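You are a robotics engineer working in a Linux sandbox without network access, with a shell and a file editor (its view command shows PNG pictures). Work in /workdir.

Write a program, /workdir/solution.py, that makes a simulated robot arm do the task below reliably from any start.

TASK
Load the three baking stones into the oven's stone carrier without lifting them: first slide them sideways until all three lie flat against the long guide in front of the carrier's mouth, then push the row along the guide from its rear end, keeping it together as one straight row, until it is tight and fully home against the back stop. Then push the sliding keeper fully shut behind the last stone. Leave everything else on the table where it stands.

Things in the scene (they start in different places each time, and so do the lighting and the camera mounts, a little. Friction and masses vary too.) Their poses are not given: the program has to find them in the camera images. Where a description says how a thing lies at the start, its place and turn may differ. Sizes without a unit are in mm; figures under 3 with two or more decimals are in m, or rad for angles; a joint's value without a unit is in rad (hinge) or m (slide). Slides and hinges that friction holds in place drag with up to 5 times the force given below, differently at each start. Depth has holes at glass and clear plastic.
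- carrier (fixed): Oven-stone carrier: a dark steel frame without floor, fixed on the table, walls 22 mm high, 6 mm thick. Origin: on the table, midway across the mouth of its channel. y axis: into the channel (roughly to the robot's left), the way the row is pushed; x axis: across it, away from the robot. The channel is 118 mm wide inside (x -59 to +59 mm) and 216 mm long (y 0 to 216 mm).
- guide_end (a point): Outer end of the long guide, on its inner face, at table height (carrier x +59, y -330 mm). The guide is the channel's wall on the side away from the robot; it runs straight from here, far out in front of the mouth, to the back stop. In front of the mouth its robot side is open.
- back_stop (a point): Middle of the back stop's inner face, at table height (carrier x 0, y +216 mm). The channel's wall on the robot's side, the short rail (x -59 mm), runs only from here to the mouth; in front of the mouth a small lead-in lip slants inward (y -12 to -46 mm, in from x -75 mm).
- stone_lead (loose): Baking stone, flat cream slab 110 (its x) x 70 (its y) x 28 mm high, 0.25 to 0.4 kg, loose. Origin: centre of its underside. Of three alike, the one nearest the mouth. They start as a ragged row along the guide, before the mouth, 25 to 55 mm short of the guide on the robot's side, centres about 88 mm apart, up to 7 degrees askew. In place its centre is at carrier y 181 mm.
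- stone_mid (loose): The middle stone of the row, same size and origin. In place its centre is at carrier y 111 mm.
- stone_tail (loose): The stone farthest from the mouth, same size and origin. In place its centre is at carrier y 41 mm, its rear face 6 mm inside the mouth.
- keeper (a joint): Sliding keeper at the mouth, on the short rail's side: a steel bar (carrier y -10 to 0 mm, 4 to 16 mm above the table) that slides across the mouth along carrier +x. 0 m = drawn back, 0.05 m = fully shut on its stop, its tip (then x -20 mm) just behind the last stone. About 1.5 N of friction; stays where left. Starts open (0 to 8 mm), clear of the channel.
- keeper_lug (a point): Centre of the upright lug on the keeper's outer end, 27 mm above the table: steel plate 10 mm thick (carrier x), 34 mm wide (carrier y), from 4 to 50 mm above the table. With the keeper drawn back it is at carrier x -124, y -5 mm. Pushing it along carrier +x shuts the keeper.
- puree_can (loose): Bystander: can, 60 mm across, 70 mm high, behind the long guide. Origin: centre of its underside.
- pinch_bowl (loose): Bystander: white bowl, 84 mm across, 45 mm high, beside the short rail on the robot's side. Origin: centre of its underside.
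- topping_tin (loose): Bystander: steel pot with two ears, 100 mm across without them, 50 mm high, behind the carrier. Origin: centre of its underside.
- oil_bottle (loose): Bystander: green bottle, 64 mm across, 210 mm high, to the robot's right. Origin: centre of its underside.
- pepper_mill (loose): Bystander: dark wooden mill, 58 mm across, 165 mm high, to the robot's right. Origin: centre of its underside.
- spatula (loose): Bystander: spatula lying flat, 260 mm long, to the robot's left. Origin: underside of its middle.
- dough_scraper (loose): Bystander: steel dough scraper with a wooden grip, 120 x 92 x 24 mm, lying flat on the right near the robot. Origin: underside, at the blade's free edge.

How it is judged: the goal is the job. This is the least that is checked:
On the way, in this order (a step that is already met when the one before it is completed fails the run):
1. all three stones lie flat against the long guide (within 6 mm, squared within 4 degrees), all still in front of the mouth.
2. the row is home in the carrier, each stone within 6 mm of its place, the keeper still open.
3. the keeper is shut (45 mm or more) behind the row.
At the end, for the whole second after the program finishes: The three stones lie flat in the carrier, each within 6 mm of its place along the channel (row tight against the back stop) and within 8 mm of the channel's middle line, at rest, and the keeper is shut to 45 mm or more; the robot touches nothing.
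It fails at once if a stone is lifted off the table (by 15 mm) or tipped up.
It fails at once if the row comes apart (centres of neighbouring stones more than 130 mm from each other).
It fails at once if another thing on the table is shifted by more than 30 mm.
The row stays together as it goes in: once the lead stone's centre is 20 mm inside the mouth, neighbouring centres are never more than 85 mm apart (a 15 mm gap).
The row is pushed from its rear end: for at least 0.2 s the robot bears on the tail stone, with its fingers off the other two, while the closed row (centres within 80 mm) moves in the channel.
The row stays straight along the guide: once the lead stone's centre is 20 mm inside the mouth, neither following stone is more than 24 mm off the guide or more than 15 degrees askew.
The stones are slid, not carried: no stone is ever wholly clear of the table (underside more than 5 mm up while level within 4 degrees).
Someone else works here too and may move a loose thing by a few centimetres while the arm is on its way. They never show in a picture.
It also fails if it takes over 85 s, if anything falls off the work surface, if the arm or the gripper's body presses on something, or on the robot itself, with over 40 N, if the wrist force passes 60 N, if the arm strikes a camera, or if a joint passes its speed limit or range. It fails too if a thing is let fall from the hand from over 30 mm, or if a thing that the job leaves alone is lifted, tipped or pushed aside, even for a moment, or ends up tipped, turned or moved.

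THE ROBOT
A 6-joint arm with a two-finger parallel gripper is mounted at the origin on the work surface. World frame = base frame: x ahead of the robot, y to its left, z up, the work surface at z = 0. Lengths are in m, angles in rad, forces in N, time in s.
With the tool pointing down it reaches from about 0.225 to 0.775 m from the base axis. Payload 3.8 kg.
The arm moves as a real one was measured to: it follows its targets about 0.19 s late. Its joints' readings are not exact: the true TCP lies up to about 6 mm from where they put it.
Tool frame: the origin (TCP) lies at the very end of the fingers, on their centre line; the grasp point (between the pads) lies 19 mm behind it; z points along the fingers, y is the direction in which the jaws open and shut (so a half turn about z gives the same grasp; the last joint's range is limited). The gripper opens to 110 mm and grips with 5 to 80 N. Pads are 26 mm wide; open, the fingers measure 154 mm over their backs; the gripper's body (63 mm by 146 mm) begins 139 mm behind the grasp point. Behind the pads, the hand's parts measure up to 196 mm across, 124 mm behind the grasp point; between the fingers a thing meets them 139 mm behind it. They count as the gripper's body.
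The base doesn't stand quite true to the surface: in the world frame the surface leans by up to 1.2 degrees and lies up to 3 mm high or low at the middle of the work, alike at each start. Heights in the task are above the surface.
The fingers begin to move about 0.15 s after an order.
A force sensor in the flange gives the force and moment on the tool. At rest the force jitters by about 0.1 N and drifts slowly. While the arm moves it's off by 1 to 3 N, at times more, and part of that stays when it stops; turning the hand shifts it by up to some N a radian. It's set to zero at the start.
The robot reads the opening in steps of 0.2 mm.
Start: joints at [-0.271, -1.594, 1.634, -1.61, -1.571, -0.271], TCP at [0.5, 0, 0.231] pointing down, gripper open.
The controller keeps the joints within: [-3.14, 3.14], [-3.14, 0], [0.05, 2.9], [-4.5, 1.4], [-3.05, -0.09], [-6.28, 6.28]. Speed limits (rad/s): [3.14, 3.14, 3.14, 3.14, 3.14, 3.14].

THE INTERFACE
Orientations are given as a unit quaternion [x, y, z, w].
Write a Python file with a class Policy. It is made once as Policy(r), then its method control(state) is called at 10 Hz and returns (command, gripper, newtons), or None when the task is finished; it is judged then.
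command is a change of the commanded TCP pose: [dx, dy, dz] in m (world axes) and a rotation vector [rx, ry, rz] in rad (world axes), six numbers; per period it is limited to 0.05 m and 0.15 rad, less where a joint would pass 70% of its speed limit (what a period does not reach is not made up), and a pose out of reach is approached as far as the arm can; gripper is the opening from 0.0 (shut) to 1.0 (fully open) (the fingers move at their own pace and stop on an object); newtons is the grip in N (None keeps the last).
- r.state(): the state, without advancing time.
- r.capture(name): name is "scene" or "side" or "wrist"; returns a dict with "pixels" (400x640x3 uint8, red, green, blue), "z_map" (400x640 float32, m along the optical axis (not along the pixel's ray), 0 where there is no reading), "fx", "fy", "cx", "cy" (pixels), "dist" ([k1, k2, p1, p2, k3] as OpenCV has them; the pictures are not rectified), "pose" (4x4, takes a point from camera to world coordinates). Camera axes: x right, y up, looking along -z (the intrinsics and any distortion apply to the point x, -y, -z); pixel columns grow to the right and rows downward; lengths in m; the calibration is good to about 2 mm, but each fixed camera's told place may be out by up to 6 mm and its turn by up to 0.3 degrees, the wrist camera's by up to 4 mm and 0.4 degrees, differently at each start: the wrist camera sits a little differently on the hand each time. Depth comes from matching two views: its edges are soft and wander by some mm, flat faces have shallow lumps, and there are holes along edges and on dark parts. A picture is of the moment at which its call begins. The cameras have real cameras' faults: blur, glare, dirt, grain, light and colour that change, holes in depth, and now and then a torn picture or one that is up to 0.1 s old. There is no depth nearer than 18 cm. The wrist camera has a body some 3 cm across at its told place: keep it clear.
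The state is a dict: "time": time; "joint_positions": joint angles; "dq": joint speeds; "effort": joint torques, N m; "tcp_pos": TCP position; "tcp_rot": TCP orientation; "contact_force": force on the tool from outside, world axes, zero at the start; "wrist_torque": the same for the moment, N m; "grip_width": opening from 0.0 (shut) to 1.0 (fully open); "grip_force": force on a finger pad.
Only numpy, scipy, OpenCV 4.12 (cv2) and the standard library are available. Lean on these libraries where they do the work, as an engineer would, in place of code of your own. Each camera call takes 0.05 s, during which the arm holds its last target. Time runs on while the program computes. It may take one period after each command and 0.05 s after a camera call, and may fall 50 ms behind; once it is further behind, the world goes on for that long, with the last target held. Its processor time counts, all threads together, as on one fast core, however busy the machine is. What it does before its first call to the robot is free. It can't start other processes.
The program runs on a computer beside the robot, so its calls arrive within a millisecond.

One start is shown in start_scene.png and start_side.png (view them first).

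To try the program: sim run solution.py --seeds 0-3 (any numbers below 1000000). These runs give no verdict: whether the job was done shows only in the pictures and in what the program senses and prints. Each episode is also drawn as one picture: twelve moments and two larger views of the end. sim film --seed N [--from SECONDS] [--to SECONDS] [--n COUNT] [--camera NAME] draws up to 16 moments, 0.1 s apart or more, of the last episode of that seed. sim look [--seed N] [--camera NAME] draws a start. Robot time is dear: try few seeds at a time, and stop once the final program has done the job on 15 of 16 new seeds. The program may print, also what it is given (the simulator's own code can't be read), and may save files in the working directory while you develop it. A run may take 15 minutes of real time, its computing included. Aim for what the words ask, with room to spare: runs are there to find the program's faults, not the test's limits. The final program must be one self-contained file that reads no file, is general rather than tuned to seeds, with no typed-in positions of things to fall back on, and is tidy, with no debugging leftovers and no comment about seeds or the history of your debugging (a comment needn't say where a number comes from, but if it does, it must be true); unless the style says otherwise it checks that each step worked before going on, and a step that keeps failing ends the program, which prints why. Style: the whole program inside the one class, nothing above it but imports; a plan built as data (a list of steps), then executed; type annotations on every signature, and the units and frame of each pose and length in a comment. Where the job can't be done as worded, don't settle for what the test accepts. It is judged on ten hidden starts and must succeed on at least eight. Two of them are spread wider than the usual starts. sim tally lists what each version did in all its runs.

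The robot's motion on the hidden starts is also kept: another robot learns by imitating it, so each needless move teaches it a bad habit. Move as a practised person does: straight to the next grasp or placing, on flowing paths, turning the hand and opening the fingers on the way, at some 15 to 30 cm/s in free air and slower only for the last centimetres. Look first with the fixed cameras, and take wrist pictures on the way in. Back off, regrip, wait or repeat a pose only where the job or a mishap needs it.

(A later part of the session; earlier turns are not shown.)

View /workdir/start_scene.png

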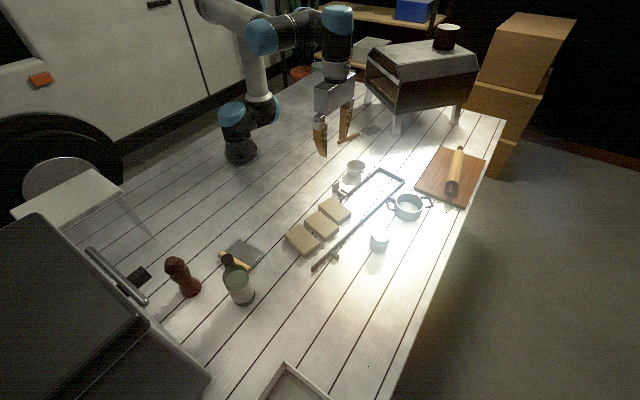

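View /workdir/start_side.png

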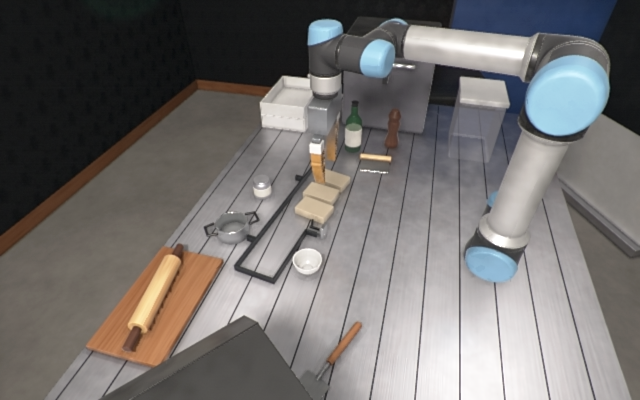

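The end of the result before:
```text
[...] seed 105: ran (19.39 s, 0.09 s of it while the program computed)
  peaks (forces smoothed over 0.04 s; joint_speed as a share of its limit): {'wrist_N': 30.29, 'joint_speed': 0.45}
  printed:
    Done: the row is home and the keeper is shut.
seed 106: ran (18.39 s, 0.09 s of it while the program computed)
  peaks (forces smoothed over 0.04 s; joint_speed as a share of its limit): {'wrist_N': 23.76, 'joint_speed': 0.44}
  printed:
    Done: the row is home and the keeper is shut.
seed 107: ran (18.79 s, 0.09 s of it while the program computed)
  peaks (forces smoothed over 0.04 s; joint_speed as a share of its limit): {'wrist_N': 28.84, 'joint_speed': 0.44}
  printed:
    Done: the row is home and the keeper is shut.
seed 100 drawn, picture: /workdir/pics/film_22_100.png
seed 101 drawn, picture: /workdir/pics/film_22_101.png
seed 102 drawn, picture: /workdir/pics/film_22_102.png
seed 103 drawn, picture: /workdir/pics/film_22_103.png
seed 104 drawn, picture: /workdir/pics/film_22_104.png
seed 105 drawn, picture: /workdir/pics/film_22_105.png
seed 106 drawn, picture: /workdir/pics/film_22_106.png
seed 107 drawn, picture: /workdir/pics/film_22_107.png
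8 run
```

```bash
cd /workdir; sim run solution.py --seeds 108-115; python3 - <<'E'
import cv2,glob,numpy as np
ims=[]
for s in range(100,116):
    im=cv2.imread(sorted(glob.glob(f'pics/film_*_{s}.png'))[-1])[675:]
    t=np.hstack([im[:260,:380],cv2.resize(im[170:370,740:960],(286,260))]); cv2.putText(t,str(s),(5,250),0,.7,(0,0,255),2); ims.append(t)
ims+= [ims[0]*0]*2
cv2.imwrite('z.png',np.vstack([np.hstack(ims[i:i+3]) for i in range(0,18,3)]))
E
sim tally
```

View /workdir/z.png

```text
seed 108: ran (20.59 s, 0.09 s of it while the program computed)
  peaks (forces smoothed over 0.04 s; joint_speed as a share of its limit): {'wrist_N': 25.56, 'joint_speed': 0.45}
  printed:
    Done: the row is home and the keeper is shut.
seed 109: ran (19.3 s, 0.1 s of it while the program computed)
  peaks (forces smoothed over 0.04 s; joint_speed as a share of its limit): {'wrist_N': 28.4, 'joint_speed': 0.43}
  printed:
    Done: the row is home and the keeper is shut.
seed 110: ran (19.99 s, 0.09 s of it while the program computed)
  peaks (forces smoothed over 0.04 s; joint_speed as a share of its limit): {'wrist_N': 24.35, 'joint_speed': 0.44}
  printed:
    Done: the row is home and the keeper is shut.
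seed 111: ran (19.28 s, 0.08 s of it while the program computed)
  peaks (forces smoothed over 0.04 s; joint_speed as a share of its limit): {'wrist_N': 23.26, 'joint_speed': 0.45}
  printed:
    Done: the row is home and the keeper is shut.
seed 112: ran (19.07 s, 0.07 s of it while the program computed)
  peaks (forces smoothed over 0.04 s; joint_speed as a share of its limit): {'wrist_N': 29.17, 'joint_speed': 0.46}
  printed:
    Done: the row is home and the keeper is shut.
seed 113: ran (18.68 s, 0.08 s of it while the program computed)
  peaks (forces smoothed over 0.04 s; joint_speed as a share of its limit): {'wrist_N': 29.09, 'joint_speed': 0.44}
  printed:
    Done: the row is home and the keeper is shut.
seed 114: ran (19.17 s, 0.07 s of it while the program computed)
  peaks (forces smoothed over 0.04 s; joint_speed as a share of its limit): {'wrist_N': 30.24, 'joint_speed': 0.44}
  printed:
    Done: the row is home and the keeper is shut.
seed 115: ran (18.29 s, 0.09 s of it while the program computed)
  peaks (forces smoothed over 0.04 s; joint_speed as a share of its limit): {'wrist_N': 31.47, 'joint_speed': 0.45}
  printed:
    Done: the row is home and the keeper is shut.
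seed 108 drawn, picture: /workdir/pics/film_30_108.png
seed 109 drawn, picture: /workdir/pics/film_30_109.png
seed 110 drawn, picture: /workdir/pics/film_30_110.png
seed 111 drawn, picture: /workdir/pics/film_30_111.png
seed 112 drawn, picture: /workdir/pics/film_30_112.png
seed 113 drawn, picture: /workdir/pics/film_30_113.png
seed 114 drawn, picture: /workdir/pics/film_30_114.png
seed 115 drawn, picture: /workdir/pics/film_30_115.png
8 run
version 1, cap.py: 4 runs, on seeds 0-3; peak wrist force 2 N, highest fall 0 mm, largest shift of a thing to be left alone 0 mm
version 2, dev.py: 2 runs, on seeds 0-1; peak wrist force 28 N, highest fall 0 mm, largest shift of a thing to be left alone 0 mm
version 3, dev.py: 6 runs, on seeds 2-7; peak wrist force 30 N, highest fall 0 mm, largest shift of a thing to be left alone 0 mm
version 4, dev.py: 2 runs, on seeds 8-9; peak wrist force 28 N, highest fall 0 mm, largest shift of a thing to be left alone 0 mm
version 5, solution.py as it stands: 16 runs, on seeds 100-115; peak wrist force 32 N, highest fall 0 mm, largest shift of a thing to be left alone 0 mm
```

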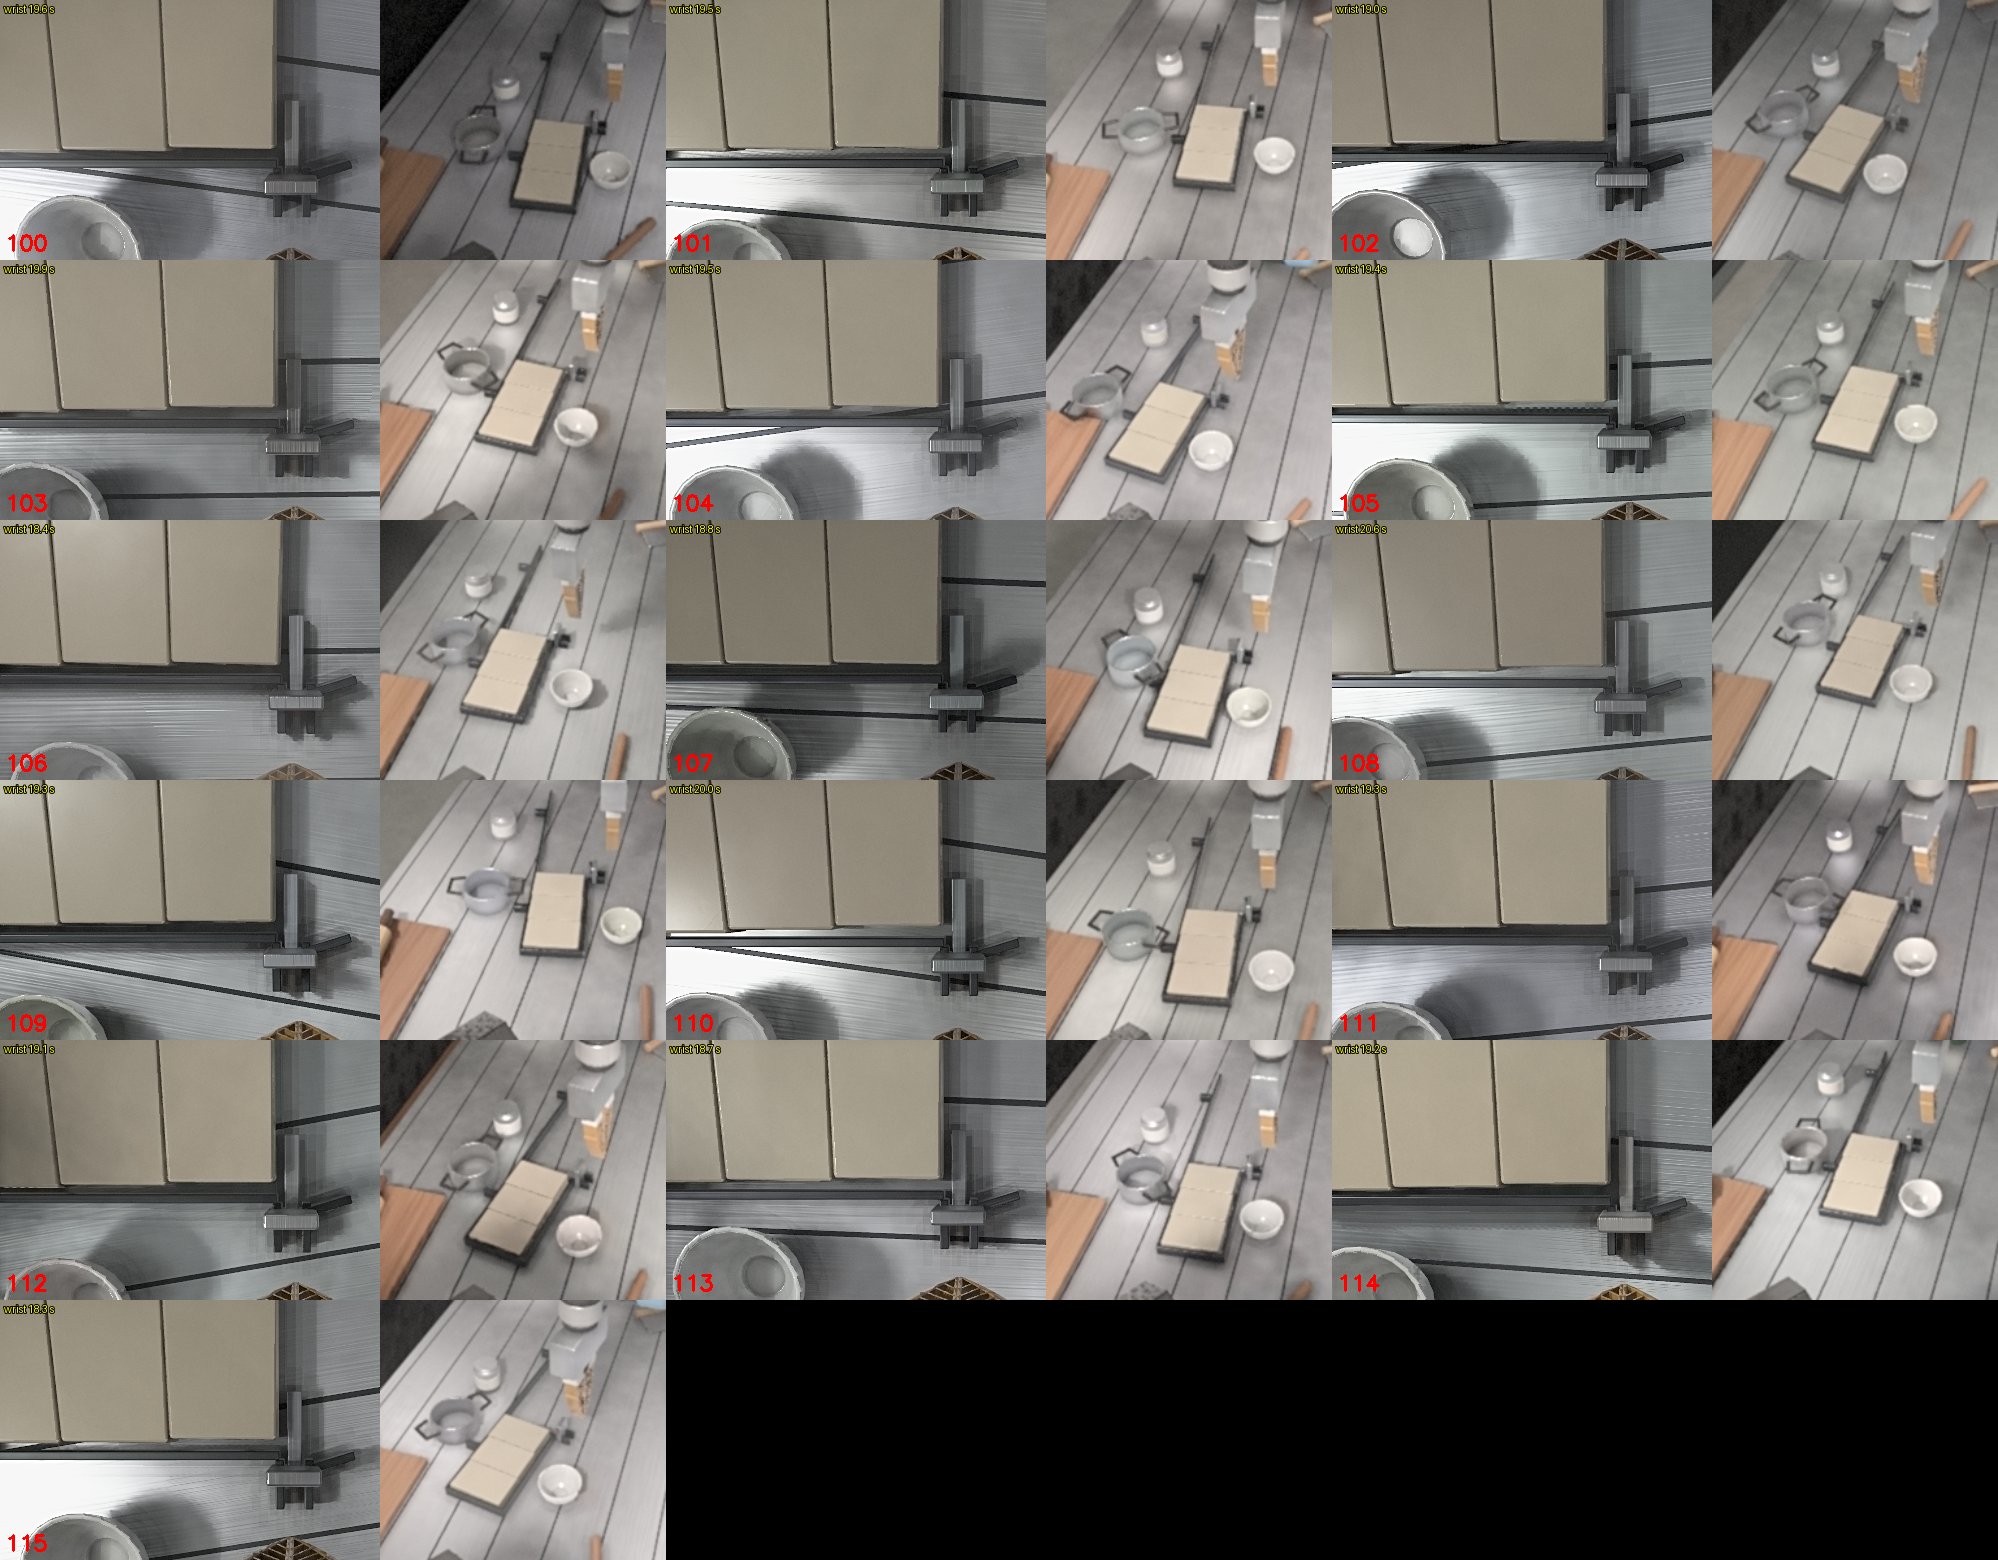

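```bash
cd /workdir; sim film --seed 108 --from 7.5 --to 15.5 --n 12 --camera wrist; cp $(ls -t pics/*.png | head -1) z.png; sed -n 1,275p solution.py; grep -n "print\|open(" solution.py
```

View /workdir/z.png

```text
picture: /workdir/pics/part_0_108.png
from typing import Any, Generator, Iterator, Optional

import cv2
import numpy as np
from scipy.interpolate import BSpline
from scipy.ndimage import map_coordinates
from scipy.optimize import minimize
from scipy.spatial.transform import Rotation


class Policy:
    """Slides three baking stones into their carrier and shuts the keeper behind them.

    The job is five pushes with the flanks of the fingers. Each is a curved approach that runs
    on into a straight stroke, which ends on the force of the stop it meets.

    Lengths are in m, angles in rad, forces in N, times in s. Unless marked "world", everything
    is in the carrier frame: origin on the table in the middle of the mouth, x towards the guide,
    y into the channel, z up from the table.
    A hand pose is [x, y, z, turn] of the TCP, fingers down; at turn 0 the jaws open along y and
    the wrist camera is on the +x side. A flat pose is [x, y, yaw] on the table.
    """

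    # The things (m, carrier frame).
    WALL_LINES = (((0.062, -0.330), (0.062, 0.219)),  # centre lines of guide, back stop and rail
                  ((-0.062, 0.219), (0.062, 0.219)),
                  ((-0.062, 0.0), (-0.062, 0.219)))
    WALL_HEIGHT = 0.022
    STONE_HALF = np.array([0.055, 0.035])
    STONE_HEIGHT = 0.028
    SEATED_X = 0.004  # centre of a stone that lies against the guide
    HOME_Y = 0.041  # centre of the tail stone when the row is home
    LUG = np.array([-0.124, -0.005])  # centre of the lug with the keeper drawn back
    LUG_HALF = 0.005  # along x
    LUG_HEIGHT = 0.050
    KEEPER_TRAVEL = 0.050

    # The hand (m, carrier frame).
    FULL_OPENING = 0.110
    FINGER_HALF = 0.012  # from the TCP to the fingers' flank, near their tips
    CLEAR_OF_LIP_Y = -0.080  # highest TCP y at which a sideways stroke misses the lead-in lip
    STANDOFF = 0.024  # gap kept to a face while the fingers line up behind it
    TOUCH_ZONE = 0.006  # stretch before the expected stop in which a stroke is slow
    STOP_WINDOW = 0.010  # how far from the expected place the real stop may be met
    TURN_LENGTH = 0.175  # length of path that one rad of turn counts for

    PERIOD = 0.1  # s
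    FREE_SPEED = 0.28  # m/s
    SLIDE_SPEED = 0.10  # m/s
    TOUCH_SPEED = 0.014  # m/s
    ACCELERATION = 0.7  # m/s^2
    GRIP = 20.0  # N
    MAX_MOVE = 0.045  # m per period
    MAX_TURN = 0.148  # rad per period
    ATTEMPTS = 3

    def __init__(self, r: Any) -> None:
        self.r = r
        self.state: dict = {}
        self.carrier = np.zeros(3)  # flat pose, world
        self.frame = np.eye(4)  # carrier frame -> world
        self.wrist_roll = 0.0  # rad about the vertical by which wrist pictures are set right
        self.stones = np.zeros((3, 3))  # flat poses of lead, middle and tail stone
        self.keeper = 0.0  # m of travel
        self.target = np.zeros(4)  # commanded hand pose
        self.speed = 0.0  # m/s along the commanded path
        self.opening = self.FULL_OPENING  # m, commanded
        self.plan = self._make_plan()
        self.commands = self._execute()

    def control(self, state: dict) -> Optional[tuple]:
        """The next (command, gripper, newtons), or None when the program has ended."""
        self.state = state
        return next(self.commands, None)

    # ------------------------------------------------------------------ the plan

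    @staticmethod
    def _make_plan() -> list[dict]:
        """The steps of the job.

        axis: carrier axis pushed along. turn (rad), height (m above the table) and opening (m):
        the hand during the stroke. hop: m above the table at which it crosses over to there.
        force: N that mean the stop is met. looks: shares of the approach at which to look.
        """
        side = dict(kind="stone", axis=0, turn=0.0, height=0.012, opening=0.036, hop=0.06,
                    force=9.0, looks=(0.2, 0.45, 0.75))
        return [
            dict(side, name="square the lead stone", stone=0),
            dict(side, name="square the middle stone", stone=1),
            dict(side, name="square the tail stone", stone=2),
            # Just short of a quarter turn, the fingers steer the row against the guide.
            dict(name="push the row home", kind="row", stone=2, axis=1, turn=np.radians(88.0),
                 height=0.012, opening=0.050, hop=0.06, force=16.0, looks=(0.3, 0.6, 0.8)),
            dict(name="shut the keeper", kind="keeper", axis=0, turn=0.0,
                 height=0.032, opening=0.0, hop=0.085, force=14.0, looks=(0.4,)),
        ]

    def _execute(self) -> Iterator[tuple]:
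        """Works through the plan, going back to any step whose result is found undone."""
        if not any(self._survey() for _ in range(self.ATTEMPTS)):
            print("Stopped: the carrier and three stones were not found in the pictures.")
            return
        tries = {step["name"]: 0 for step in self.plan}
        last = None
        while (step := self._next_step()) is not None:
            if tries[step["name"]] == self.ATTEMPTS:
                yield from self._withdraw(last)
                print(f"Stopped: {self.ATTEMPTS} tries to {step['name']} did not work.")
                return
            tries[step["name"]] += 1
            if (yield from self._approach(step, last)):
                yield from self._stroke(step)
                self._track_stones()
            last = step
            if self._next_step() is None:
                yield from self._withdraw(last)
                self._track_keeper()
        print("Done: the row is home and the keeper is shut.")

    def _met(self, step: dict) -> bool:
        """Whether the step's goal holds, by what was last felt and seen."""
        shut = self.keeper > self.KEEPER_TRAVEL - 0.005
        if shut or step["kind"] == "keeper":
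            return shut  # the keeper cannot close unless the whole row is past it
        x, y, yaw = self.stones[step["stone"]]
        if step["kind"] == "row":
            return y > self.HOME_Y - 0.005
        past_lip = y > self.CLEAR_OF_LIP_Y + self.STONE_HALF[1]
        return past_lip or (x > self.SEATED_X - 0.004 and abs(yaw) < np.radians(3.0))

    def _next_step(self) -> Optional[dict]:
        """The first open step; a stone waits if pushing it now would pull the row apart."""
        open_steps = [step for step in self.plan if not self._met(step)]
        for step in open_steps:
            if step["kind"] == "stone":
                centres = self.stones[:, :2].copy()
                centres[step["stone"], 0] = self.SEATED_X
                if np.linalg.norm(np.diff(centres, axis=0), axis=1).max() < 0.120:
                    return step
        return open_steps[0] if open_steps else None

    # ------------------------------------------------------------------ moving

    def _approach(self, step: dict, last: Optional[dict]) -> Generator[tuple, None, bool]:
        """Brings the fingers up behind the thing; False if an earlier step is seen undone."""
        start, done, looks = self.target, 0.0, list(step["looks"])
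        self.speed = 0.0
        while done < 1.0:
            if looks and done >= looks[0]:
                looks.pop(0)
                self._track_stones()
                due = self._next_step()
                if due is None or due["kind"] != step["kind"]:
                    return False
            if done > 0.1:
                self.opening = step["opening"]
            done, pose = self._advance(self._route(step, start, last), done, self.SLIDE_SPEED)
            yield self._command(pose)
        return True

    def _stroke(self, step: dict) -> Iterator[tuple]:
        """Pushes straight on until the stop is felt, eases off, and notes what was reached."""
        axis = step["axis"]
        end = self._stroke_ends(step)[1]
        ahead = np.eye(4)[axis]
        course = (end - self.target) / max((end - self.target)[axis], self.STANDOFF)
        course[axis] = 1.0
        unloaded = self._force()
        while True:
            left = (end - self.target)[axis]  # m to the expected stop
            stopped = (unloaded - self._force())[axis] > step["force"]
            if stopped or left < -self.STOP_WINDOW - 0.004:
                break
            room = max(left - self.TOUCH_ZONE, 0.0)
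            self.speed = max(self.TOUCH_SPEED, min(
                self.SLIDE_SPEED, np.sqrt(self.ACCELERATION * room), room / self.PERIOD))
            yield self._command(self.target + course * self.speed * self.PERIOD)
        reached = self._hand()[axis]
        short = end[axis] - reached  # m
        if not stopped:
            short = self.STOP_WINDOW
        elif abs(short) < self.STOP_WINDOW:
            short = 0.0  # the stop itself is a truer measure than the pictures
        if short:
            print(f"The stroke to {step['name']} did not meet its stop where expected.")
        self._note_stroke(step, short)
        yield self._command(self.target + (reached - 0.003 - self.target[axis]) * ahead)

    def _note_stroke(self, step: dict, short: float) -> None:
        """Records where a stroke that ended short m before its goal has left things."""
        if step["kind"] == "keeper":
            self.keeper = max(self.KEEPER_TRAVEL - short, 0.0)
        elif step["kind"] == "row":
            closed_row = self.HOME_Y - short + 2 * self.STONE_HALF[1] * np.array([2, 1, 0])
            self.stones[:, 1] = np.maximum(self.stones[:, 1], closed_row)
        else:
            self.stones[step["stone"], [0, 2]] = self.SEATED_X - short, 0.0

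    def _withdraw(self, last: dict) -> Iterator[tuple]:
        """Takes the hand back and up from the last stroke, and lets it come to rest."""
        back = self.target - 0.02 * np.eye(4)[last["axis"]]
        route, done = np.array([self.target, back, [*back[:2], 0.09, back[3]]]), 0.0
        self.speed = 0.0
        while done < 1.0:
            done, pose = self._advance(route, done, 0.0)
            yield self._command(pose)
        for _ in range(3):
            yield self._command(self.target)

    def _stroke_ends(self, step: dict) -> np.ndarray:
        """The hand poses at which the fingers meet the thing, and at which it meets its stop."""
        if step["kind"] == "keeper":
            ends = [self.LUG + [travel - self.LUG_HALF, 0.0]
                    for travel in (self.keeper, self.KEEPER_TRAVEL)]
        else:
            x, y, yaw = self.stones[step["stone"]]
            half_x, half_y = self.STONE_HALF
            if step["kind"] == "stone":
                face_y = y - half_x * np.sin(yaw)
                ends = [[x - half_x - half_y * abs(np.sin(yaw)), min(face_y, self.CLEAR_OF_LIP_Y)],
                        [self.SEATED_X - half_x, min(y, self.CLEAR_OF_LIP_Y)]]
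            else:
                ends = [[0.0, y - half_y - half_x * abs(np.sin(yaw))],
                        [0.003, self.HOME_Y - half_y]]
        poses = np.array([[*end, step["height"], step["turn"]] for end in ends])
        poses[:, step["axis"]] -= self.FINGER_HALF
        return poses

    def _route(self, step: dict, start: np.ndarray, last: Optional[dict]) -> np.ndarray:
        """Control points (hand poses) of the curve from start to just behind the thing."""
        touch = self._stroke_ends(step)[0]
        ahead = np.eye(4)[step["axis"]]
        behind, end = touch - self.STANDOFF * ahead, touch - 0.006 * ahead
        if last is None:
            # Coming down further back leaves room for a stone that is moved meanwhile.
            behind -= self.STANDOFF * ahead
            return np.array([start, behind + [0, 0, step["hop"], 0], behind, end])
        if last["kind"] == step["kind"] == "stone":
            # Stay low, in a lane (carrier x) that clears every stone on the way.
            low, high = np.sort([start[1], touch[1]]) + [-0.06, 0.06]  # m, carrier y
            faces = [x - self.STONE_HALF[0] for x, y, _ in self.stones if low < y < high]
            lane = min([behind[0], *(np.array(faces) - self.FINGER_HALF - self.STANDOFF)])
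            return np.array([start, [lane, *start[1:]], [lane, *behind[1:]], end])
        # Ease away from the last face and hop over, turning on the way.
        clear = start - 0.012 * np.eye(4)[last["axis"]]
        hop, turn = max(step["hop"], last["hop"]), touch[3] - start[3]
        return np.array([start, clear + [0, 0, 0.01, 0], [*clear[:2], hop, start[3] + 0.2 * turn],
                         [*behind[:2], hop, start[3] + 0.85 * turn], behind, end])

    def _advance(self, route: np.ndarray, done: float, end_speed: float) -> tuple[float, np.ndarray]:
        """One period along the spline of a route: the new share done, and the hand pose there."""
        knots = np.r_[0, 0, np.linspace(0, 1, len(route) - 1), 1, 1]
        shares = np.linspace(0, 1, 200)
        spline = BSpline(knots, route, 2)
        legs = np.diff(spline(shares) * [1, 1, 1, self.TURN_LENGTH], axis=0)
        spans = np.linalg.norm(legs, axis=1) + 1e-9
        lengths = np.r_[0, np.cumsum(spans)]
        bend = np.linalg.norm(np.diff(legs / spans[:, None], axis=0), axis=1) / spans[1:] + 1e-6
        limit = np.r_[self.FREE_SPEED, np.sqrt(1.5 * self.ACCELERATION / bend), end_speed]
        limit = np.minimum(limit, self.FREE_SPEED)
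        turning = np.abs(legs[:, 3]) / self.TURN_LENGTH / spans + 1e-9  # rad per m of path
        limit[:-1] = np.minimum(limit[:-1], 0.98 * self.MAX_TURN / self.PERIOD / turning)
        gain = 2 * self.ACCELERATION * lengths  # braking in time for every limit ahead
        limit = np.sqrt(np.minimum.accumulate((limit ** 2 + gain)[::-1])[::-1] - gain + 1e-9)
        at, tick = np.interp(done, shares, lengths), self.PERIOD / 5
        for _ in range(5):
            allowed = np.interp(at, lengths, limit)
            self.speed = max(self.TOUCH_SPEED, min(self.speed + self.ACCELERATION * tick, allowed))
            at += self.speed * tick
        done = float(np.interp(at, lengths, shares))
        return done, spline(done)

    def _command(self, pose: np.ndarray) -> tuple:
        """The order that takes the commanded hand pose to pose, or as far as a period allows."""
102:            print("Stopped: the carrier and three stones were not found in the pictures.")
109:                print(f"Stopped: {self.ATTEMPTS} tries to {step['name']} did not work.")
119:        print("Done: the row is home and the keeper is shut.")
186:            print(f"The stroke to {step['name']} did not meet its stop where expected.")
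```

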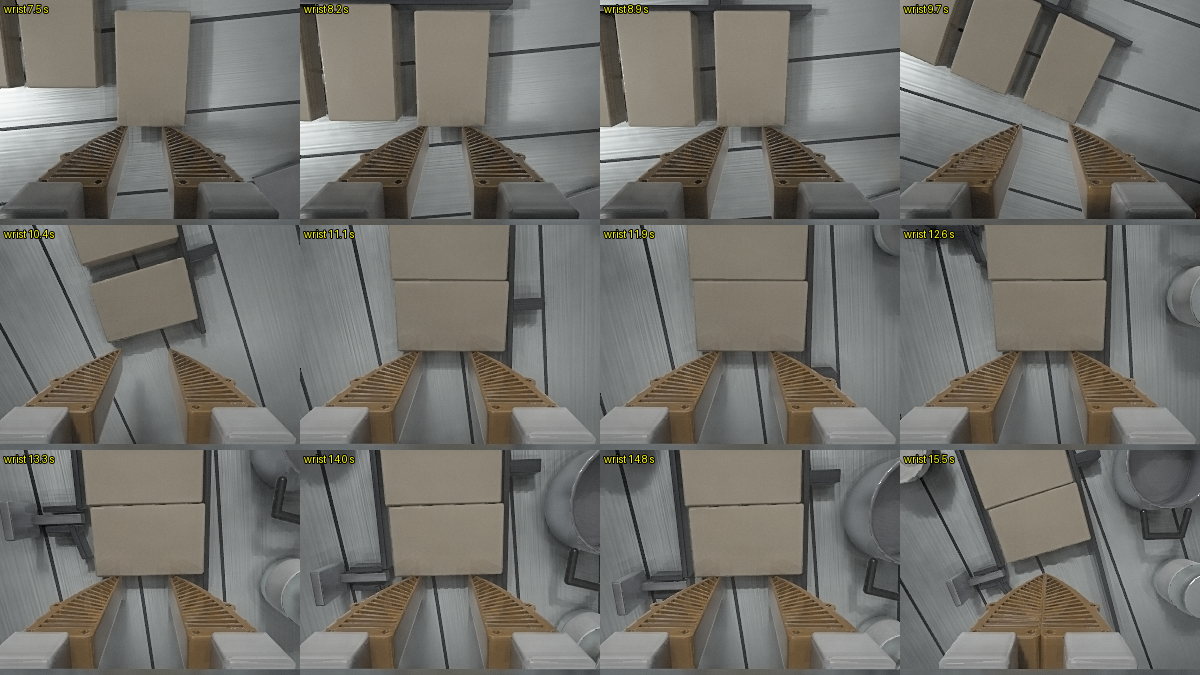

